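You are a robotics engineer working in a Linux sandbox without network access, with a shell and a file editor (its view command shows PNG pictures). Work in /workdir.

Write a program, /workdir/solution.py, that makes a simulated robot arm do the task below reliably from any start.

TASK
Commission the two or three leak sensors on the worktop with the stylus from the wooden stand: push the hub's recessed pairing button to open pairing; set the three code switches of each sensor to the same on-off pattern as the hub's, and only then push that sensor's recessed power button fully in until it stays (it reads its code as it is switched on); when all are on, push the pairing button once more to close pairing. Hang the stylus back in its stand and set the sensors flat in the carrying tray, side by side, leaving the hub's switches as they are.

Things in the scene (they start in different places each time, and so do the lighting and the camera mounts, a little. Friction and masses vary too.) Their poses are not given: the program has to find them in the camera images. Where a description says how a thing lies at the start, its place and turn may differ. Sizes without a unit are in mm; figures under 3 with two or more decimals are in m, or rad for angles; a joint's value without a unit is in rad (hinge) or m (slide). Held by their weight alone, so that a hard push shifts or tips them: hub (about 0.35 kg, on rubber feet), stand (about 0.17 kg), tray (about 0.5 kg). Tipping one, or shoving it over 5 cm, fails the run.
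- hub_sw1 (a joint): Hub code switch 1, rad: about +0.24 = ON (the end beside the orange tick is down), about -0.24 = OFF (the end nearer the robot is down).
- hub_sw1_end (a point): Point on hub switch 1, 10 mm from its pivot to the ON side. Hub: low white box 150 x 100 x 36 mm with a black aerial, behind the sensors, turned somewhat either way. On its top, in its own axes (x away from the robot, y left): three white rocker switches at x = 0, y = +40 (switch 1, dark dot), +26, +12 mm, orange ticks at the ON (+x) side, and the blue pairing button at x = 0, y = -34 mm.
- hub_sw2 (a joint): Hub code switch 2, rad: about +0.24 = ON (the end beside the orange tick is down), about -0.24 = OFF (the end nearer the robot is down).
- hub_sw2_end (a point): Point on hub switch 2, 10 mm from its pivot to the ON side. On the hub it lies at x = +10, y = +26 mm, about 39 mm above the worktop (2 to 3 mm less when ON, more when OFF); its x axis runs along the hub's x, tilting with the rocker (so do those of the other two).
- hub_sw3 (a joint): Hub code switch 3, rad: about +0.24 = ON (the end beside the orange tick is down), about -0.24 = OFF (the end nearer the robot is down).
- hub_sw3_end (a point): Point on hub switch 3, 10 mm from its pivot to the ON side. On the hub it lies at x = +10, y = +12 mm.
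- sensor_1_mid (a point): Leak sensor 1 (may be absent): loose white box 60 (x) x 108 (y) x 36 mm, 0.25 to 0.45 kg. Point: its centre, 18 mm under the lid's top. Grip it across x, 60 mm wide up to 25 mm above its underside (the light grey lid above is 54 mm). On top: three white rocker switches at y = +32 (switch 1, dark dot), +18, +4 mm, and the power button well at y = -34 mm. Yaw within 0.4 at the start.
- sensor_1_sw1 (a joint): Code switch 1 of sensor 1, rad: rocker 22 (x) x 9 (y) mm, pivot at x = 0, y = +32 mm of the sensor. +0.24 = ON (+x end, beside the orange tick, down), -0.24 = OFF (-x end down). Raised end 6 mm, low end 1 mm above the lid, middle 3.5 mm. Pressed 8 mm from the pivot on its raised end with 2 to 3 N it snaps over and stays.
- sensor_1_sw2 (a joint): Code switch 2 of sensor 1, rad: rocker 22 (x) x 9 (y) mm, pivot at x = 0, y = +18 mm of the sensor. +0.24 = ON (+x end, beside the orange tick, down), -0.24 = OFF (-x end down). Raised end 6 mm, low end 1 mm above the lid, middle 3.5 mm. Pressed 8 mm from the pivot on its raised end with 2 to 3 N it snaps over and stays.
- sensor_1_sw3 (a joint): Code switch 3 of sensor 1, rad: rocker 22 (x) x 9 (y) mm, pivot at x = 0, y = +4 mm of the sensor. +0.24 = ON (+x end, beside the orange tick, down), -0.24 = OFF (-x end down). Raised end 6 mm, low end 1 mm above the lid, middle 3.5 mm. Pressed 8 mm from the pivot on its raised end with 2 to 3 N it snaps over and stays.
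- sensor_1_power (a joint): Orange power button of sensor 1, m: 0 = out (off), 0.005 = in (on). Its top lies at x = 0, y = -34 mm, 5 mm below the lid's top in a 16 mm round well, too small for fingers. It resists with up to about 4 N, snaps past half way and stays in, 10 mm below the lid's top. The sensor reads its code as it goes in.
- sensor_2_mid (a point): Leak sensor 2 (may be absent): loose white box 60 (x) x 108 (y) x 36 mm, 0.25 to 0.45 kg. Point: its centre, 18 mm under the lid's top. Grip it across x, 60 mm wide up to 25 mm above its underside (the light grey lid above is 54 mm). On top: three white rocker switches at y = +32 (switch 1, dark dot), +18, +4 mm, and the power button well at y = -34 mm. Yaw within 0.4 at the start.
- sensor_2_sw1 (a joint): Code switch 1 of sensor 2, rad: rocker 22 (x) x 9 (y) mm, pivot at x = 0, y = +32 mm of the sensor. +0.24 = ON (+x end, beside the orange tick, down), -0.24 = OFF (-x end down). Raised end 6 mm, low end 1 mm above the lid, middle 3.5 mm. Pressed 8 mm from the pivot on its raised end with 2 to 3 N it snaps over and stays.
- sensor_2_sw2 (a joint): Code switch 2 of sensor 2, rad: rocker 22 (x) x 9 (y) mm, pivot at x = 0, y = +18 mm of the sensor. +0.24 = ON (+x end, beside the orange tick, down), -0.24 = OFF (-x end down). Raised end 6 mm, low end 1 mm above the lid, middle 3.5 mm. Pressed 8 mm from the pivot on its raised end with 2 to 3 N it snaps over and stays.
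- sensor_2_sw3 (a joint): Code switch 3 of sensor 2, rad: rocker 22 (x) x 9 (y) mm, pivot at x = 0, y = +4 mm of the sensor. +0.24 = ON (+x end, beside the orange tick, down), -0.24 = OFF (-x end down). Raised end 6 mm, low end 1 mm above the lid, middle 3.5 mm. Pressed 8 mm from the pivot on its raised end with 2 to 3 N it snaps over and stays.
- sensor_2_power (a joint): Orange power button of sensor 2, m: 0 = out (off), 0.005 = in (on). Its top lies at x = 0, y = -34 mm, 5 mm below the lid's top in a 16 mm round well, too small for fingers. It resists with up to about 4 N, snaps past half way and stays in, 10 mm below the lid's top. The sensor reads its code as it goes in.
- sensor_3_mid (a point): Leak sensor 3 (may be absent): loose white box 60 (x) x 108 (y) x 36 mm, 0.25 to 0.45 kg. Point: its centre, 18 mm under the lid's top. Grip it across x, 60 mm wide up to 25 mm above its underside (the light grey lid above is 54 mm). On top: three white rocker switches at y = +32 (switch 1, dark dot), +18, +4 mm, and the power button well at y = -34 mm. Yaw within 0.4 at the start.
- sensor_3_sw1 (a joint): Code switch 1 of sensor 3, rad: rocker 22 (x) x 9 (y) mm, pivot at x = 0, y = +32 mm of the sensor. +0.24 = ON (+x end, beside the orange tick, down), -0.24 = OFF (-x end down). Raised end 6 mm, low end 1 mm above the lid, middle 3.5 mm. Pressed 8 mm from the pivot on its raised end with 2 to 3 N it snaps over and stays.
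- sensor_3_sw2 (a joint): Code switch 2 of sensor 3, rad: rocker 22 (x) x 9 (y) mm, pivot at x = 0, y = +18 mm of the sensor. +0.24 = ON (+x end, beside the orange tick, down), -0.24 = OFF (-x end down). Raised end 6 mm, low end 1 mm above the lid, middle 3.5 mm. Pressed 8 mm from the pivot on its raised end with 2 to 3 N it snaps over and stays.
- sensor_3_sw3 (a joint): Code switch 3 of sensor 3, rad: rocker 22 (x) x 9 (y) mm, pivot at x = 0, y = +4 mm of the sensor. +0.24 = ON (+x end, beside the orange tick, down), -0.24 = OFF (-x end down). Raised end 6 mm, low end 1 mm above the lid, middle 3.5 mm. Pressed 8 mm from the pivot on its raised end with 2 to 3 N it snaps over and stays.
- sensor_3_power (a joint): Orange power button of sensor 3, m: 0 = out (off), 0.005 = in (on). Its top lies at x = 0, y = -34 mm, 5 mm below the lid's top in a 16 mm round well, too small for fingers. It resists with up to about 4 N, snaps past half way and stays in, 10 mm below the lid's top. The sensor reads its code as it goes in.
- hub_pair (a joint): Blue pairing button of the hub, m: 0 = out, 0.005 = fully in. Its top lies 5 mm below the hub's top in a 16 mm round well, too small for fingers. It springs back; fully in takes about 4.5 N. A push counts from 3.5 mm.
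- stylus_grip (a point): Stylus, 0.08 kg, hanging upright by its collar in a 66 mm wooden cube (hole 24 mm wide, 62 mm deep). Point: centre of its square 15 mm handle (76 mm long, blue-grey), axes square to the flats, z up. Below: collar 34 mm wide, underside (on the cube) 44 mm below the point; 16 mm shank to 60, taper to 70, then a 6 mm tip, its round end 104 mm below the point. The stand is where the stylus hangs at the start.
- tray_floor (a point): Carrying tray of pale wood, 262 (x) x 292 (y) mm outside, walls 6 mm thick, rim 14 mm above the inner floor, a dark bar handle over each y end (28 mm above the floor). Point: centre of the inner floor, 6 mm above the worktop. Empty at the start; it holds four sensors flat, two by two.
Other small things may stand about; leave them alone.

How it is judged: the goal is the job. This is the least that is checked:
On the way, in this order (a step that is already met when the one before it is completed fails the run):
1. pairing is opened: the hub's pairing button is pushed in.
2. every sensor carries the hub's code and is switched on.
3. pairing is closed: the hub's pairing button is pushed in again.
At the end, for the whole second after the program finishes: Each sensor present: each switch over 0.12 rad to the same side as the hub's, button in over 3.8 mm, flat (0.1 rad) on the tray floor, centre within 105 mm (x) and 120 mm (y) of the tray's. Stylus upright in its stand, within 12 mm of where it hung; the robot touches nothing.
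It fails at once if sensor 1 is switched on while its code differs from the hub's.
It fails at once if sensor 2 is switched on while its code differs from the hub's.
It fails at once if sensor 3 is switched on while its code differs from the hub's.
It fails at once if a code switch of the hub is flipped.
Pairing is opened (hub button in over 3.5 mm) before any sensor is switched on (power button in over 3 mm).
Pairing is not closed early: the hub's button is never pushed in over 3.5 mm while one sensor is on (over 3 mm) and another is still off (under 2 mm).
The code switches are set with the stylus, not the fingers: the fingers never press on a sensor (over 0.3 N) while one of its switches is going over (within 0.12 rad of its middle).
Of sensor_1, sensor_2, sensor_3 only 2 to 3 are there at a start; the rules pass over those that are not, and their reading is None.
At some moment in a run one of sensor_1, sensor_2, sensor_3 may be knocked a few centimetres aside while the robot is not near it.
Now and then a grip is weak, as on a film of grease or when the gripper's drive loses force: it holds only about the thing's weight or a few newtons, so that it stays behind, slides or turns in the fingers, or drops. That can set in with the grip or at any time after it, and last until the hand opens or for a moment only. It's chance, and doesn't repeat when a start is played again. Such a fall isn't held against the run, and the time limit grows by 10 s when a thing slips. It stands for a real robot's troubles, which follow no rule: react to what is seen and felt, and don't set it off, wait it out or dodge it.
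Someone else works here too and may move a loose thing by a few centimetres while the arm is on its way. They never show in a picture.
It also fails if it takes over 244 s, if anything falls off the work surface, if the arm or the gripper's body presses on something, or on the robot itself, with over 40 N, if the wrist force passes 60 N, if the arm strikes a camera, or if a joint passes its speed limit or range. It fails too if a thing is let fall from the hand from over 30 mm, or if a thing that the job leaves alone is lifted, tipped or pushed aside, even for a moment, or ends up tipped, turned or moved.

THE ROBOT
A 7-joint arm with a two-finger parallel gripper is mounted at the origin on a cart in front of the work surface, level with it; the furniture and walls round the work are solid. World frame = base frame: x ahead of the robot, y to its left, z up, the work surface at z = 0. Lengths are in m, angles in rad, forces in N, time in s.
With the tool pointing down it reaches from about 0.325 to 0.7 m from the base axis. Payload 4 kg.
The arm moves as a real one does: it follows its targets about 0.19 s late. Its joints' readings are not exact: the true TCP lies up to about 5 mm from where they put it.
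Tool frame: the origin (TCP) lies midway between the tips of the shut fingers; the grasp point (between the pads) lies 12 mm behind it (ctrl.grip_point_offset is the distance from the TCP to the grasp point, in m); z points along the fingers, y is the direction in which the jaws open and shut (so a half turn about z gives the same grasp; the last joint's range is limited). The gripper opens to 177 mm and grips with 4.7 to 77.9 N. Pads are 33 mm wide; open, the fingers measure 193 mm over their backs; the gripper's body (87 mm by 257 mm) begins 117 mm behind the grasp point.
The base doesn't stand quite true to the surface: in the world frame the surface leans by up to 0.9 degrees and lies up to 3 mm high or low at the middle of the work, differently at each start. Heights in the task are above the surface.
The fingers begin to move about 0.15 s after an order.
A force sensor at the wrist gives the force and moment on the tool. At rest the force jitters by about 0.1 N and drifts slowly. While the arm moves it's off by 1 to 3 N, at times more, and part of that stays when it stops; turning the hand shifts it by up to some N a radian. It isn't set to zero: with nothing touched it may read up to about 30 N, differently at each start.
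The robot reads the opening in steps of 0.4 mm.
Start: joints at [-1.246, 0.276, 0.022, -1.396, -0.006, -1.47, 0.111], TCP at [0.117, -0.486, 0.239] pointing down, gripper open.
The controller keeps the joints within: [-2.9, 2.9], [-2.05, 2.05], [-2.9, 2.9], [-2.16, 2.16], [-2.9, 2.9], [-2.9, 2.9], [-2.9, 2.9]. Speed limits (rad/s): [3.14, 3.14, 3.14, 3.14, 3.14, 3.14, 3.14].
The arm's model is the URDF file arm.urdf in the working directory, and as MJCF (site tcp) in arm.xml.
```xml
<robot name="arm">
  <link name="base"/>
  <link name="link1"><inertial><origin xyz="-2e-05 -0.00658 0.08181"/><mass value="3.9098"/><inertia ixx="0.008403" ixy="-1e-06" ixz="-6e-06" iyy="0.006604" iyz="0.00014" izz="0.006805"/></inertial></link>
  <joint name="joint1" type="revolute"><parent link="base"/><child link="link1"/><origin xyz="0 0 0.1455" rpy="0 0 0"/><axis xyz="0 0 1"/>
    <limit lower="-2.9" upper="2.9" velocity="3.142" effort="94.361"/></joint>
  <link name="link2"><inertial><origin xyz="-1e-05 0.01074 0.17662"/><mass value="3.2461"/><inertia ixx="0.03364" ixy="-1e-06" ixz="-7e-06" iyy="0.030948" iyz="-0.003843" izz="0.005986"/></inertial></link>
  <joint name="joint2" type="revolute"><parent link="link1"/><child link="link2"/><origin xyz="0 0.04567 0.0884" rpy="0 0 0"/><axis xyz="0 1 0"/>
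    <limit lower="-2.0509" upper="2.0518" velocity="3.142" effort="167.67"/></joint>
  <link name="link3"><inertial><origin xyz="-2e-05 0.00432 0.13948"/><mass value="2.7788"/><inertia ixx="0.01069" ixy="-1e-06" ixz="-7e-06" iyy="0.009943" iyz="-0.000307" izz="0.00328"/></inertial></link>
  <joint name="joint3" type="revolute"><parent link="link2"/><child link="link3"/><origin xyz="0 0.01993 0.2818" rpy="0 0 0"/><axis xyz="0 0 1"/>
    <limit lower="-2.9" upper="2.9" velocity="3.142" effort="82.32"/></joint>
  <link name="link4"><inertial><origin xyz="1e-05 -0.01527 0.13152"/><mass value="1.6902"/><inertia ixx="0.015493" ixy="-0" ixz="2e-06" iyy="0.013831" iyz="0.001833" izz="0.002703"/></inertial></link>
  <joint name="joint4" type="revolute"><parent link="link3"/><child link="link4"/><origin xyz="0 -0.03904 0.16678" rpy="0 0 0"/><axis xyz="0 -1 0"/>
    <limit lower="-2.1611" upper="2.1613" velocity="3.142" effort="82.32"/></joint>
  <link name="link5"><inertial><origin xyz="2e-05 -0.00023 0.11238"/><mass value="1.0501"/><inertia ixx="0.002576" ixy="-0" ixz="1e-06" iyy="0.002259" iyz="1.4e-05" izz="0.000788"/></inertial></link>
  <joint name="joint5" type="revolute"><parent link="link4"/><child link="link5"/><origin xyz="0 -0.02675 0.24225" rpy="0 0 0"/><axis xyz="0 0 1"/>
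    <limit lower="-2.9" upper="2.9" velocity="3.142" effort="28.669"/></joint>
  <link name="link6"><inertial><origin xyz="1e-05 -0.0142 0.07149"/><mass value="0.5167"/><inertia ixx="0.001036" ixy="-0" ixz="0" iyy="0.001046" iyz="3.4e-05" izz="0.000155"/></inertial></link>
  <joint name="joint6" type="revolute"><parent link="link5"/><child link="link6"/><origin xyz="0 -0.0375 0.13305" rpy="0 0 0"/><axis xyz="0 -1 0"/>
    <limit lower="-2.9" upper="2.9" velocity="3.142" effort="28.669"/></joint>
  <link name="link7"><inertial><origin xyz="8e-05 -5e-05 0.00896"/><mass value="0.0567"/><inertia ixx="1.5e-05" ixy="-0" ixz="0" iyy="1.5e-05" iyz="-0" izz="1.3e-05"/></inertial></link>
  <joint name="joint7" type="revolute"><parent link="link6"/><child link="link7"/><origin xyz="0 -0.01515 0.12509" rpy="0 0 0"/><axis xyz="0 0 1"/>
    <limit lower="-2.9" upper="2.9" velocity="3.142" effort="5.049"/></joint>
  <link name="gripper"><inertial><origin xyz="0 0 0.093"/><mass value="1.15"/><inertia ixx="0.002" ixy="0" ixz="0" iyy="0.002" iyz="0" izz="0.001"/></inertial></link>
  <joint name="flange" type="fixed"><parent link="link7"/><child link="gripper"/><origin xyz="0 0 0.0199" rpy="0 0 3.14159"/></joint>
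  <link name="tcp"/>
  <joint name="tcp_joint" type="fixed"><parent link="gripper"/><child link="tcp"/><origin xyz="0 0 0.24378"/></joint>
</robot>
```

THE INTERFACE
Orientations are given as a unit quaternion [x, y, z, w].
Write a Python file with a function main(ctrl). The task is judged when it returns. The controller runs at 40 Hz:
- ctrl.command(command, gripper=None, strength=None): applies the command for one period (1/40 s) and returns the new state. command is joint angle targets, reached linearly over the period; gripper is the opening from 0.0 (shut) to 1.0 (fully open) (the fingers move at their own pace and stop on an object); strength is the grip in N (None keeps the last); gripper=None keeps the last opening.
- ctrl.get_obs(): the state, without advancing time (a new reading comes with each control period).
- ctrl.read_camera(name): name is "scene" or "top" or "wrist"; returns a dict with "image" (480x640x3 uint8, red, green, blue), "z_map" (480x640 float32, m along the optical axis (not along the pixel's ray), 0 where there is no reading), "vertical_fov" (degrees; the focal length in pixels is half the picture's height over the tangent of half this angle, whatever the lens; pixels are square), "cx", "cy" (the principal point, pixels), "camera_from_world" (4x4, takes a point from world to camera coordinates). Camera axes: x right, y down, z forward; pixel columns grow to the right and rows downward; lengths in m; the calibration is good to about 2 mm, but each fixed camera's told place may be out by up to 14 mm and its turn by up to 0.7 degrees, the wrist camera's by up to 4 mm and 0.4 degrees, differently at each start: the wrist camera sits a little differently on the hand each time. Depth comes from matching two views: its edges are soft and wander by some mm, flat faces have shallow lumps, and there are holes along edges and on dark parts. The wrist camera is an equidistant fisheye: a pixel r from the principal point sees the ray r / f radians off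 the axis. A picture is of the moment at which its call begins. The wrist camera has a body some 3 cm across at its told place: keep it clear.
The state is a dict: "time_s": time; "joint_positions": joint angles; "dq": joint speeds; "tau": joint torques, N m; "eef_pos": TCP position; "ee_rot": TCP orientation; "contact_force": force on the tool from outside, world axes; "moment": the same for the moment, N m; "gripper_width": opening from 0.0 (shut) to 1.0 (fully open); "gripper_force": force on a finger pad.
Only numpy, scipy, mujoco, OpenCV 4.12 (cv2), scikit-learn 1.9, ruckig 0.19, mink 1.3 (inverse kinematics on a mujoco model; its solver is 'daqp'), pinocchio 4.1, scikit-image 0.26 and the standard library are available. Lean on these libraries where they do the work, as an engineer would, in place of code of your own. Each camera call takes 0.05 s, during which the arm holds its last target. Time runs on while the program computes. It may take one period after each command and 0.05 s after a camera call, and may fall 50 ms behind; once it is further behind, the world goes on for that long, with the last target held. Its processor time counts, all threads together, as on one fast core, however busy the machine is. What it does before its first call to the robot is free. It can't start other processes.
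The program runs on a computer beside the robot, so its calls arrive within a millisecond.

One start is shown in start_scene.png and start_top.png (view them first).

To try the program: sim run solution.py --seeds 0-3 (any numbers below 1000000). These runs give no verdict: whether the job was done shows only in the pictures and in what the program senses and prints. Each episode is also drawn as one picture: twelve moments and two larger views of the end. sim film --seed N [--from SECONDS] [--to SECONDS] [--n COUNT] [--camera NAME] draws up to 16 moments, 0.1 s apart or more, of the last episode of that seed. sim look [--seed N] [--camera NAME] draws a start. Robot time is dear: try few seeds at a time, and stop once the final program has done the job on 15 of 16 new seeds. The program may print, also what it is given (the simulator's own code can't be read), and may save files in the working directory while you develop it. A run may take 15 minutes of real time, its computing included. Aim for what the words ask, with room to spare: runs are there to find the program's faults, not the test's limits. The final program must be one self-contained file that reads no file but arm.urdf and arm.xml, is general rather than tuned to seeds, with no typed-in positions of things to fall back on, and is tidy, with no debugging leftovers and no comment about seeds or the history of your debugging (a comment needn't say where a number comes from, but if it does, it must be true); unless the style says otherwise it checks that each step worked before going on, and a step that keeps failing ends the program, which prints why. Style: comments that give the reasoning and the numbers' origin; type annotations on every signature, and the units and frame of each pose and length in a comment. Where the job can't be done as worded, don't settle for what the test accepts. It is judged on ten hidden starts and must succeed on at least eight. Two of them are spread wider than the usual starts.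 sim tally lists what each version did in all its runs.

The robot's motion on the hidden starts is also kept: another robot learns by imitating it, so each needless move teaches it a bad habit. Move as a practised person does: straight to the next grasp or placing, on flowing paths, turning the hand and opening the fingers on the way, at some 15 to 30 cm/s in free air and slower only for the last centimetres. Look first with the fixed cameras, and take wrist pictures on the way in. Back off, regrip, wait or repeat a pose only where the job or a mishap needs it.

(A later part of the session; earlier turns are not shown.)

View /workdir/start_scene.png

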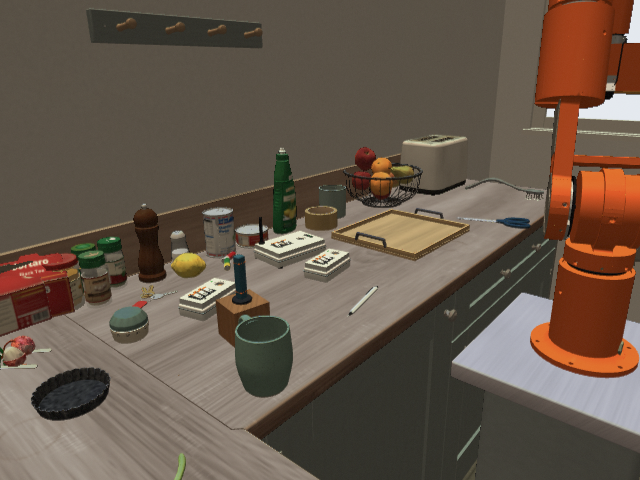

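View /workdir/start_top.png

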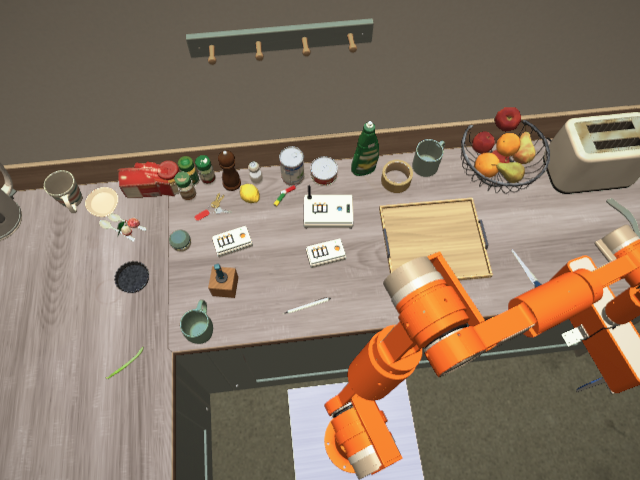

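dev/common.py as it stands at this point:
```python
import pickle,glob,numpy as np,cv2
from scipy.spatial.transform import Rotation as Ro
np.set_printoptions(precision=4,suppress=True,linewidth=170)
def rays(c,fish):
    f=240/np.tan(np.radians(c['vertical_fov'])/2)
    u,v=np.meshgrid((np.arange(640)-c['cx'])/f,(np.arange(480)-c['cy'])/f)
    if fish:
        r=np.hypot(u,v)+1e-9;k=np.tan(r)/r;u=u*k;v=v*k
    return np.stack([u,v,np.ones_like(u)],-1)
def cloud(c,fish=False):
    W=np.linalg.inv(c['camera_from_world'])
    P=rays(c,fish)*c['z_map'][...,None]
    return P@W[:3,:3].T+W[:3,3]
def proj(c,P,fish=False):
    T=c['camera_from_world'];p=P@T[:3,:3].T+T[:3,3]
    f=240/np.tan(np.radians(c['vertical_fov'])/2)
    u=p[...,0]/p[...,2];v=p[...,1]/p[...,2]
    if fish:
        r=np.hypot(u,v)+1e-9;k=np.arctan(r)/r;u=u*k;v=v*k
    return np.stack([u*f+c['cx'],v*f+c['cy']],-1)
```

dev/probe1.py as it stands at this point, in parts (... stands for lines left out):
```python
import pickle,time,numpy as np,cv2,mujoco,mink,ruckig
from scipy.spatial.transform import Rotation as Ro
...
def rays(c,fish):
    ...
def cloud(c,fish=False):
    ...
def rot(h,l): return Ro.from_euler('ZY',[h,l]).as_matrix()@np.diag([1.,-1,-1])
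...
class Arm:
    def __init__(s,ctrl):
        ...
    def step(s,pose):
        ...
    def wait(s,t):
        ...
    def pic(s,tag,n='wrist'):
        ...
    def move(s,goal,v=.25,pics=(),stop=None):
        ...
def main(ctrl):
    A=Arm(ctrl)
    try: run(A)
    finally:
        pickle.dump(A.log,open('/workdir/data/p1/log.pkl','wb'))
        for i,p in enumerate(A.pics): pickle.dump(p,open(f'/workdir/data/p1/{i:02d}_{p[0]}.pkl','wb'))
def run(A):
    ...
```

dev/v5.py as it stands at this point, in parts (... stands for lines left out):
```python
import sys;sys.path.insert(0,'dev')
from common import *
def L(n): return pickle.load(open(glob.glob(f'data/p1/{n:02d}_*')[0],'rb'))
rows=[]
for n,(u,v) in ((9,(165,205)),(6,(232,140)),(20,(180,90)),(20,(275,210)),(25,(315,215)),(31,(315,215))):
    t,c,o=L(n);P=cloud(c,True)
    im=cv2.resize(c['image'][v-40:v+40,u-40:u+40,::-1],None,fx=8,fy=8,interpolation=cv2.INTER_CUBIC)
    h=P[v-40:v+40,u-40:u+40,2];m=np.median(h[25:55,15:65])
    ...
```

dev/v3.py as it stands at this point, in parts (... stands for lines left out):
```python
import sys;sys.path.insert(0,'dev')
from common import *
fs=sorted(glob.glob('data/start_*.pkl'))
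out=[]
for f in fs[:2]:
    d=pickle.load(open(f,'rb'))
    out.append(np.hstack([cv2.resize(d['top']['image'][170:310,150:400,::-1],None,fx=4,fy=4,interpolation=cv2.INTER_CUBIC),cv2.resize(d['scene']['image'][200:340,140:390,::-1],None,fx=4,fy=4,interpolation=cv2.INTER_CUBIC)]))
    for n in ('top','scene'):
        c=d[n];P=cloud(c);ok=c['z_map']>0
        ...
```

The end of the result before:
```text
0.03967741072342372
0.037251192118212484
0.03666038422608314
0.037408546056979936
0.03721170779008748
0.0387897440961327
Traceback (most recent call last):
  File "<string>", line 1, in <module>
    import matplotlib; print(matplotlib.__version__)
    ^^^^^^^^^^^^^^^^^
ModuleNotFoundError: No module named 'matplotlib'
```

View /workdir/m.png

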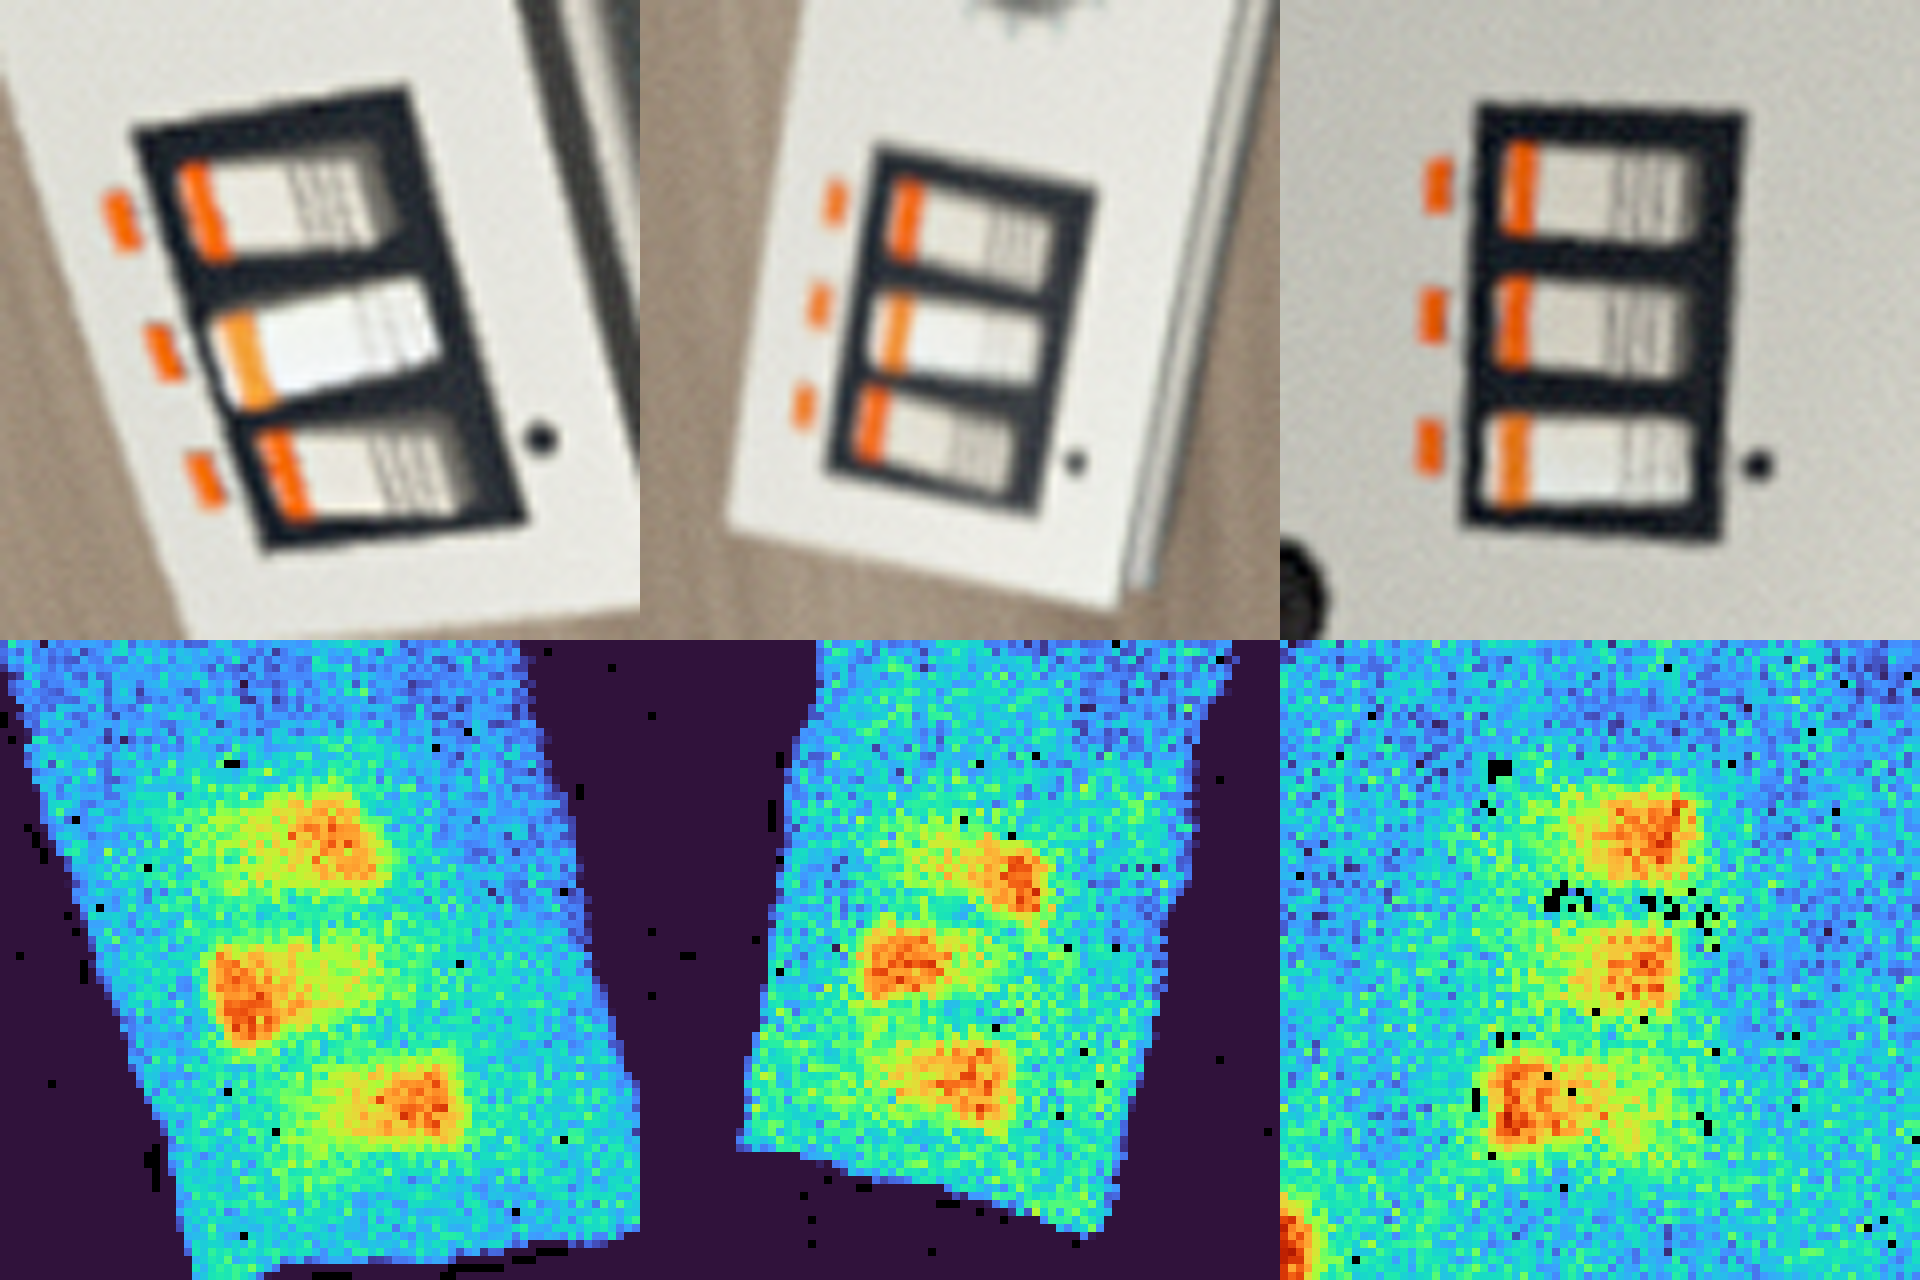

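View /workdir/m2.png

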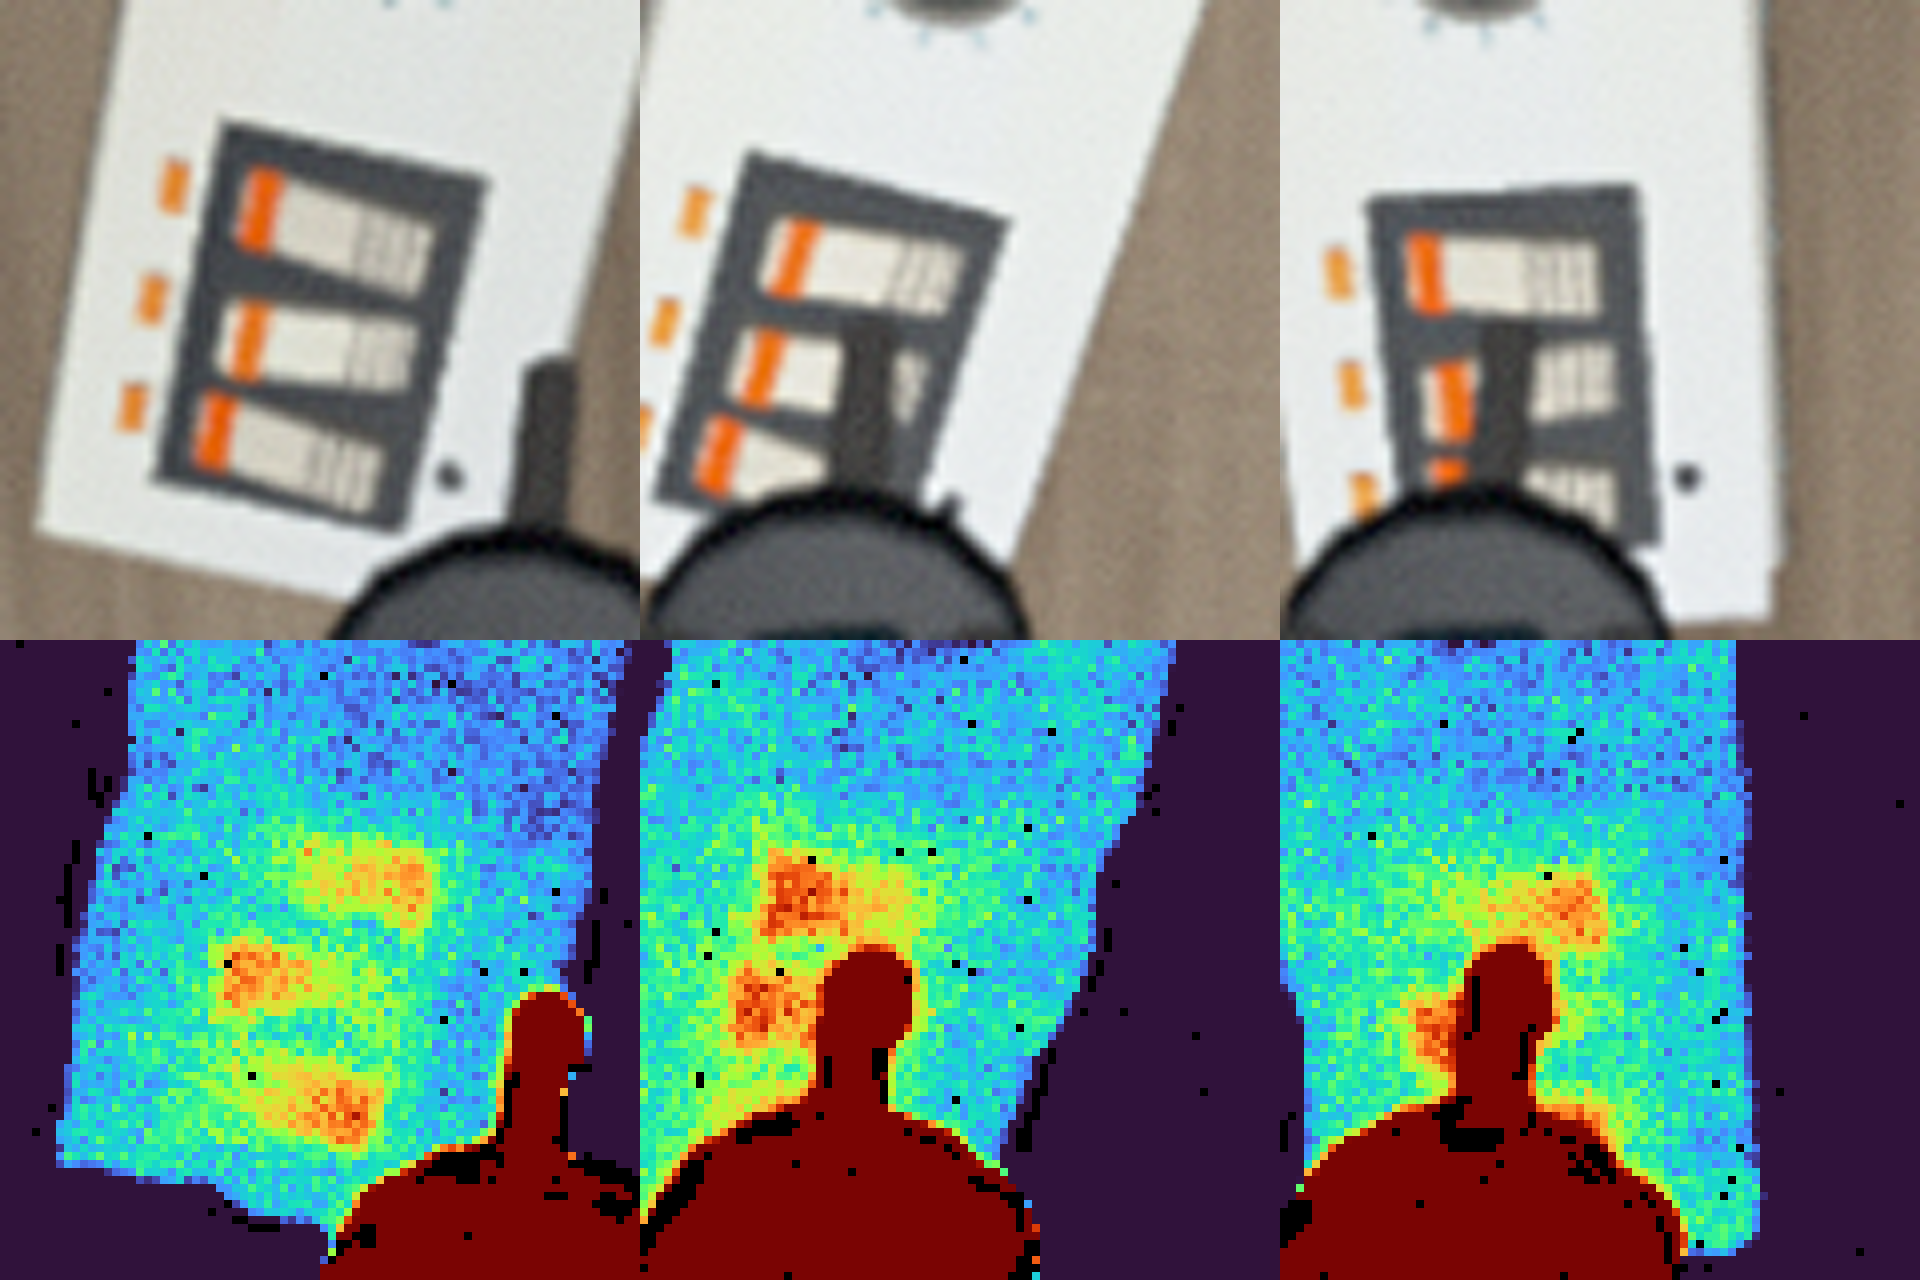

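```bash
cd /workdir; cat >> dev/common.py <<'E'
def plot(panels,fn,W=1800,H=260):
    out=[]
    cols=[(0,0,220),(0,150,0),(220,0,0),(0,140,200),(150,0,150),(140,140,0),(0,0,0)]
    for title,t,Y in panels:
        Y=np.asarray(Y).reshape(len(t),-1);im=np.full((H,W,3),255,np.uint8);lo,hi=np.nanmin(Y),np.nanmax(Y);hi+=1e-9
        for y in np.linspace(lo,hi,5):
            p=int(H-15-(y-lo)/(hi-lo)*(H-35));cv2.line(im,(60,p),(W,p),(225,225,225));cv2.putText(im,f'{y:.2f}',(0,p),0,.4,(0,0,0))
        st=max(round((t[-1]-t[0])/20,1),.1)
        for x in np.arange(np.ceil(t[0]),t[-1],st):
            p=int(60+(x-t[0])/(t[-1]-t[0])*(W-70));cv2.line(im,(p,0),(p,H),(225,225,225));cv2.putText(im,f'{x:.1f}',(p,H-2),0,.4,(0,0,0))
        for k in range(Y.shape[1]):
            pts=np.c_[60+(t-t[0])/(t[-1]-t[0])*(W-70),H-15-(Y[:,k]-lo)/(hi-lo)*(H-35)]
            cv2.polylines(im,[np.int32(pts*8)],False,cols[k],1,cv2.LINE_AA,3)
        cv2.putText(im,title,(70,14),0,.5,(0,0,0));out.append(im)
    cv2.imwrite(fn,np.vstack(out))
E
cat > dev/v6.py <<'E'
import sys;sys.path.insert(0,'dev')
from common import *
log=pickle.load(open('data/p1/log.pkl','rb'))
t=np.array([l[2]['time_s'] for l in log]);pose=np.array([l[0] for l in log]);q=np.array([l[1] for l in log])
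g=lambda k:np.array([l[2][k] for l in log])
p=g('eef_pos');qm=g('joint_positions')
pd=np.stack([np.interp(t-.19,t,pose[:,i]) for i in range(3)],1);qd=np.stack([np.interp(t-.19,t,q[:,i]) for i in range(7)],1)
v=np.gradient(p,t,axis=0)
plot([('pos',t,p),('vel',t,v),('err mm',t,np.clip((p-pd)*1e3,-5,5)),('qerr mrad',t,np.clip((qm-qd)*1e3,-6,6)),('F',t,g('contact_force')-g('contact_force')[0]),('grip',t,np.c_[g('gripper_width')*177,g('gripper_force')])],'m.png')
m=(t>23)&(t<33)
plot([('cmd/pos mm',t[m],np.c_[(p[m]-pose[m][20,:3])[:,:2],(pose[m,:2]-pose[m][20,:2])]*1e3),('z',t[m],np.c_[p[m,2],pose[m,2]]*1e3),('F',t[m],(g('contact_force')-g('contact_force')[m][0])[m]),('M',t[m],(g('moment')-g('moment')[m][0])[m])],'m2.png')
E
python dev/v6.py
```

View /workdir/m.png

View /workdir/m2.png

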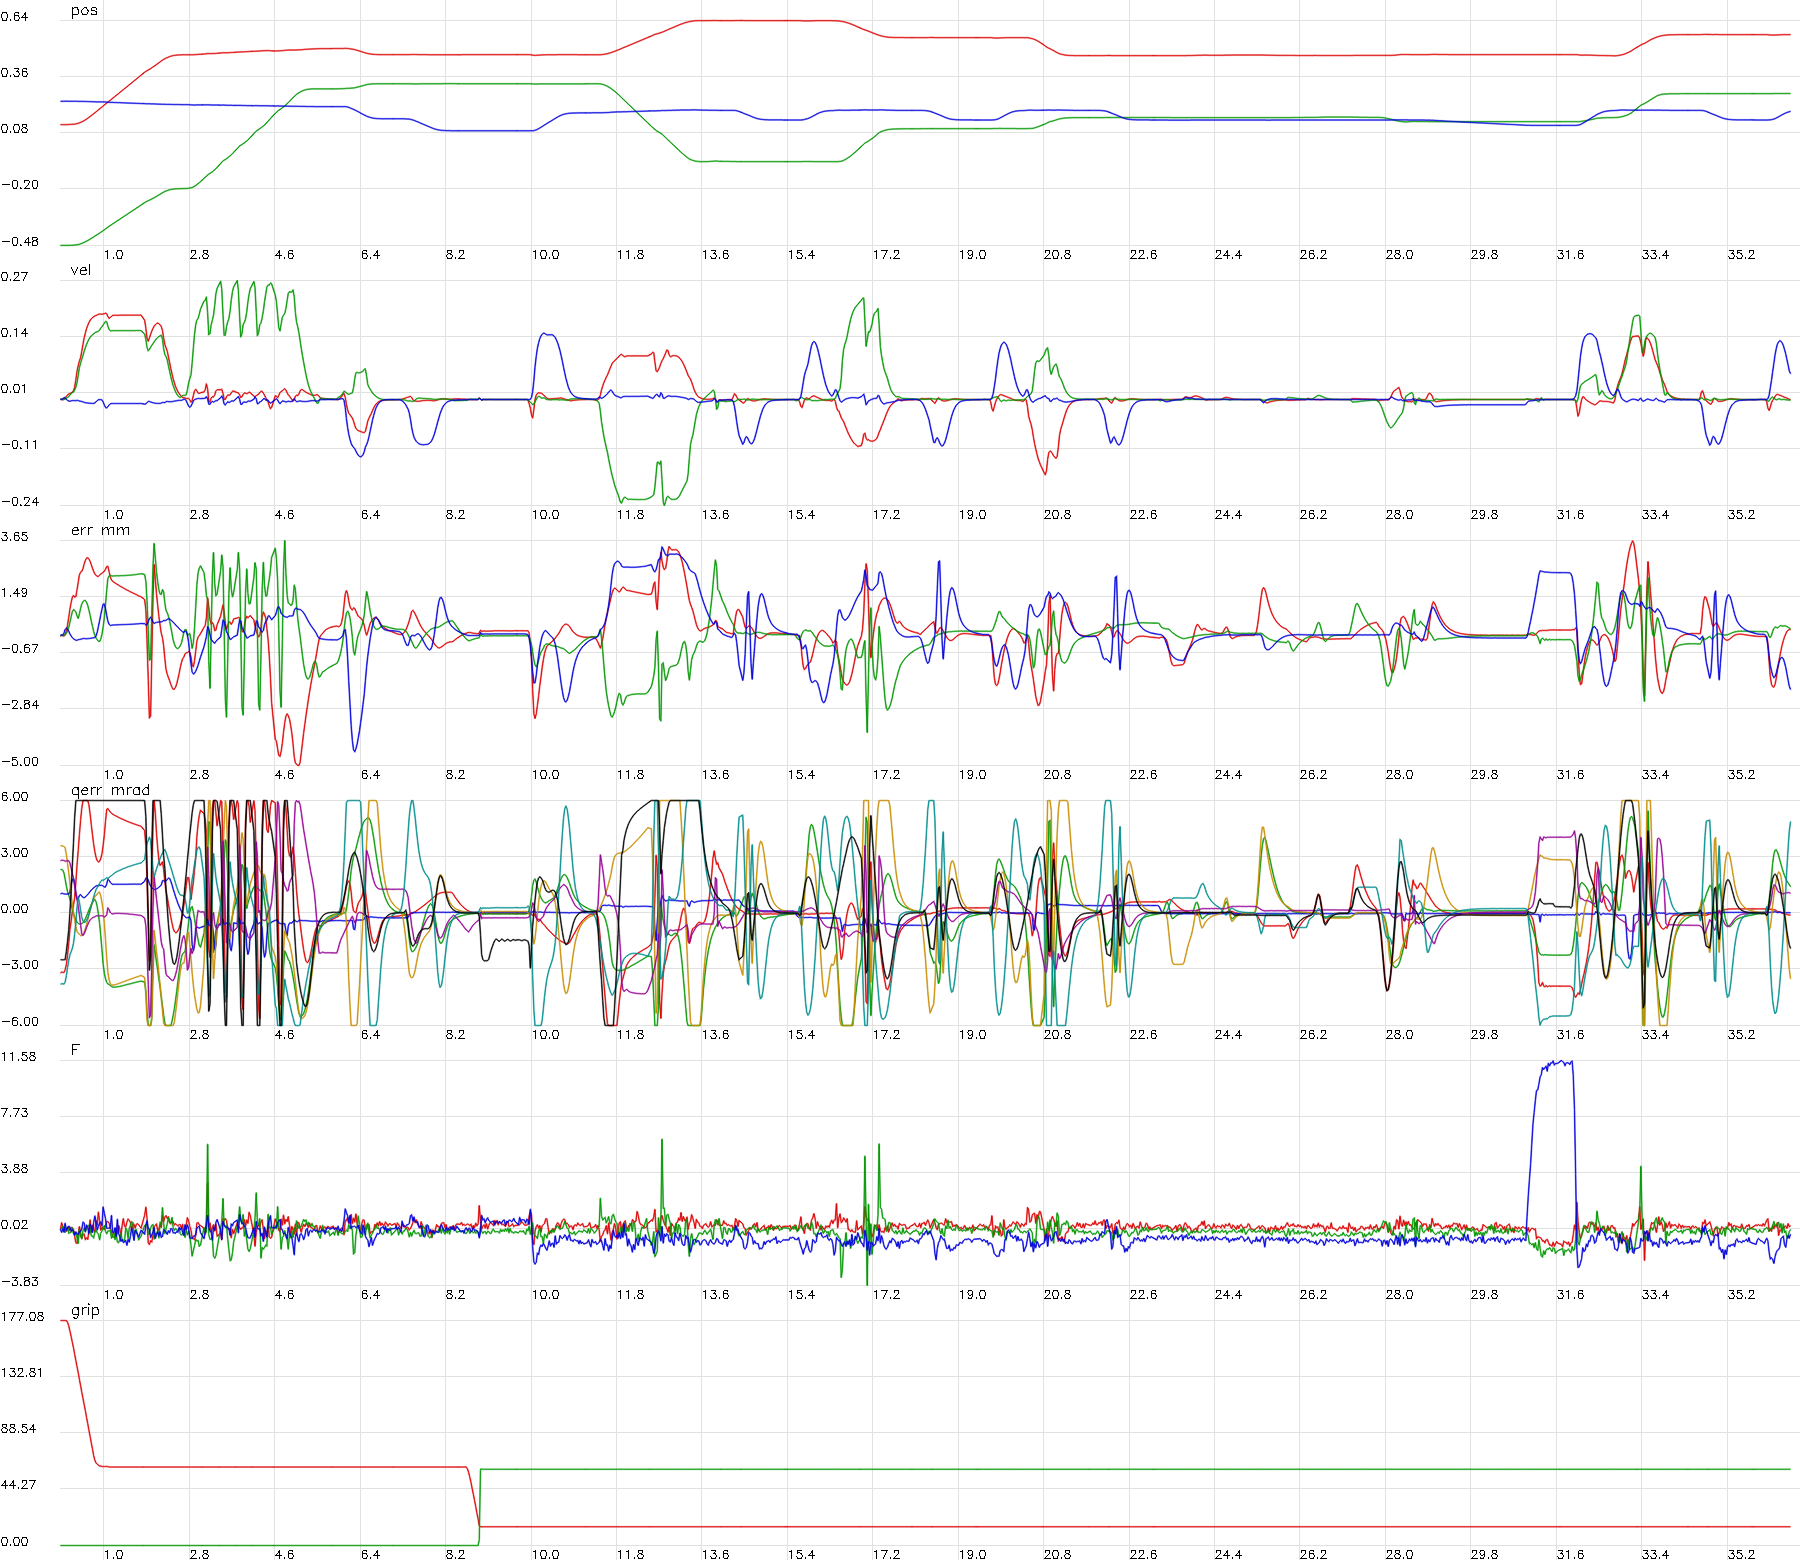

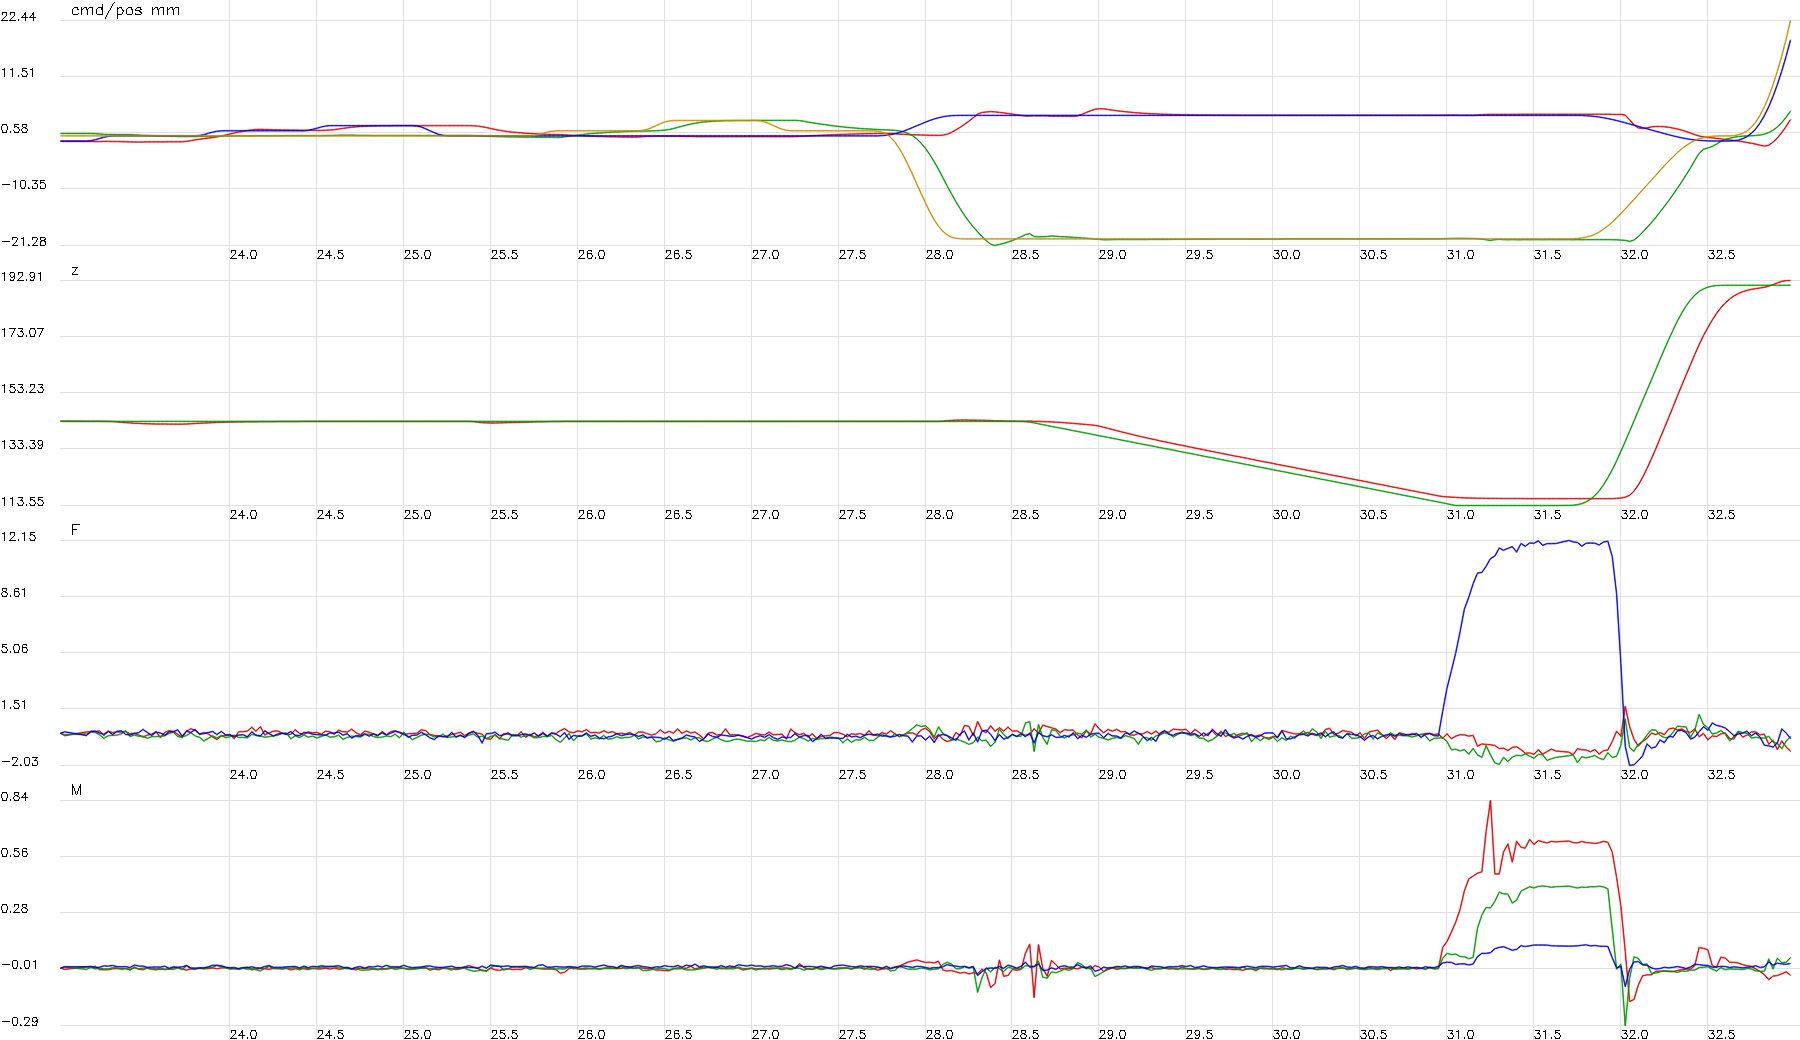

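```bash
cd /workdir; cat > dev/v7.py <<'E'
import sys;sys.path.insert(0,'dev')
from common import *
def L(n): return pickle.load(open(glob.glob(f'data/p1/{n:02d}_*')[0],'rb'))
def tool(c,o):
    P=cloud(c,True);R=Ro.from_quat(o['ee_rot']).as_matrix();return (P-o['eef_pos'])@R
def scatter(a,b,col,ra,rb,s):
    im=np.full((int((rb[1]-rb[0])*s),int((ra[1]-ra[0])*s),3),255,np.uint8)
    for x in range(int(np.ceil(ra[0]/10))*10,ra[1],10): cv2.line(im,(int((x-ra[0])*s),0),(int((x-ra[0])*s),2000),(220,220,220));cv2.putText(im,str(x),(int((x-ra[0])*s),10),0,.3,(0,0,0))
    for x in range(int(np.ceil(rb[0]/10))*10,rb[1],10): cv2.line(im,(0,int((x-rb[0])*s)),(2000,int((x-rb[0])*s)),(220,220,220));cv2.putText(im,str(x),(0,int((x-rb[0])*s)),0,.3,(0,0,0))
    for x,y,c in zip(a,b,col): cv2.circle(im,(int((x-ra[0])*s),int((y-rb[0])*s)),1,tuple(int(v) for v in c[::-1]),-1)
    return im
t,c,o=L(1);Q=tool(c,o)*1e3;m=(c['z_map']>0)&(Q[...,2]<20);q=Q[m];col=c['image'][m]
a=scatter(q[:,1],q[:,2],col,(-90,90),(-140,110),4);b=scatter(q[:,0],q[:,2],col,(-50,60),(-140,110),4)
t,c,o=L(13);Q=tool(c,o)*1e3;m=(c['z_map']>0)&(abs(Q[...,1])<4.5)&(Q[...,2]<110);q=Q[m];col=c['image'][m]
d=scatter(q[:,0],q[:,2],col,(-50,60),(-140,110),4)
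cv2.imwrite('m.png',np.hstack([a,b,d]))
out=[]
for n,(x,y,z) in ((20,(.55,.13,.0374)),(17,(.63,-.03,.0367))):
    t,c,o=L(n)
    X,Y=np.meshgrid(np.arange(.07,-.07,-.0002)+x,np.arange(.09,-.09,-.0002)+y,indexing='ij')
    uv=proj(c,np.stack([X,Y,X*0+z],-1),True).astype(np.float32)
    out.append(cv2.remap(c['image'][...,::-1],uv[...,0],uv[...,1],cv2.INTER_CUBIC)[:700,:900])
cv2.imwrite('m2.png',np.hstack(out))
for f in sorted(glob.glob('data/start_*.pkl')):
    d=pickle.load(open(f,'rb'));c=d['wrist'];Q=tool(c,d['obs'])*1e3;im=c['image'].astype(int)
    m=(c['z_map']>0)&(Q[...,2]<20)&(im[...,2]>1.4*im[...,1])&(im[...,2]>2*im[...,0])&(im[...,2]>40);q=Q[m]
    print([np.r_[len(s),np.percentile(s[:,0],[2,98]),np.median(s[:,1]),np.percentile(s[:,2],[2,98])].round(1) for s in (q[q[:,1]>0],q[q[:,1]<0])])
E
python dev/v7.py
```

View /workdir/m.png

View /workdir/m2.png

```text
[array([2850. ,  -14.1,   15.6,   89.7,  -77.7,   -5.6]), array([3282. ,  -13. ,   15.6,  -88.3,  -78.2,   -8.6])]
[array([2718. ,  -17. ,   12.4,   90.3,  -75. ,   -4.6]), array([3203. ,  -16.4,   12.7,  -88.1,  -74.6,   -2.5])]
[array([2345. ,  -14.4,   14.1,   87. ,  -76.3,   -5.5]), array([3253. ,  -15.4,   13.5,  -91.3,  -76.7,   -7.2])]
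[array([2835. ,  -14.9,   13.8,   90.2,  -77.5,   -6.6]), array([3277. ,  -15.5,   13.4,  -86.7,  -78.7,   -8.2])]
[array([2579. ,  -11. ,   16.8,   89.3,  -73. ,   -4.1]), array([3028. ,  -12.8,   15.8,  -88.4,  -73.1,   -3.1])]
[array([2648. ,  -10.2,   18.1,   91.1,  -73.8,   -3.7]), array([3061. ,  -10.3,   18.4,  -87.9,  -73.9,   -2.8])]
[array([2913. ,  -14.6,   15. ,   90.9,  -78.1,   -5.9]), array([3362. ,  -13.9,   14.6,  -87.5,  -78.6,   -7.8])]
[array([2762. ,  -14.4,   15.4,   88.9,  -76.1,   -5.1]), array([3267. ,  -14.5,   14.3,  -90. ,  -76. ,   -5.9])]
[array([2743. ,  -15.6,   14.2,   88.6,  -76.5,   -5.5]), array([3266. ,  -14.3,   14.6,  -90. ,  -76. ,   -6.2])]
[array([2601. ,  -15.2,   13.5,   87. ,  -73.5,   -2.9]), array([3138. ,  -15.6,   13.2,  -90.9,  -74. ,   -4.8])]
[array([2810. ,  -13.1,   15.9,   91. ,  -77.2,   -7.4]), array([1971. ,  -13.9,   14.1,  -86.6,  -77.5,   -5.6])]
[array([2703. ,  -17.8,   12.5,   91. ,  -74.7,   -3.6]), array([3154. ,  -15.9,   12.5,  -87. ,  -74. ,   -4.3])]
```

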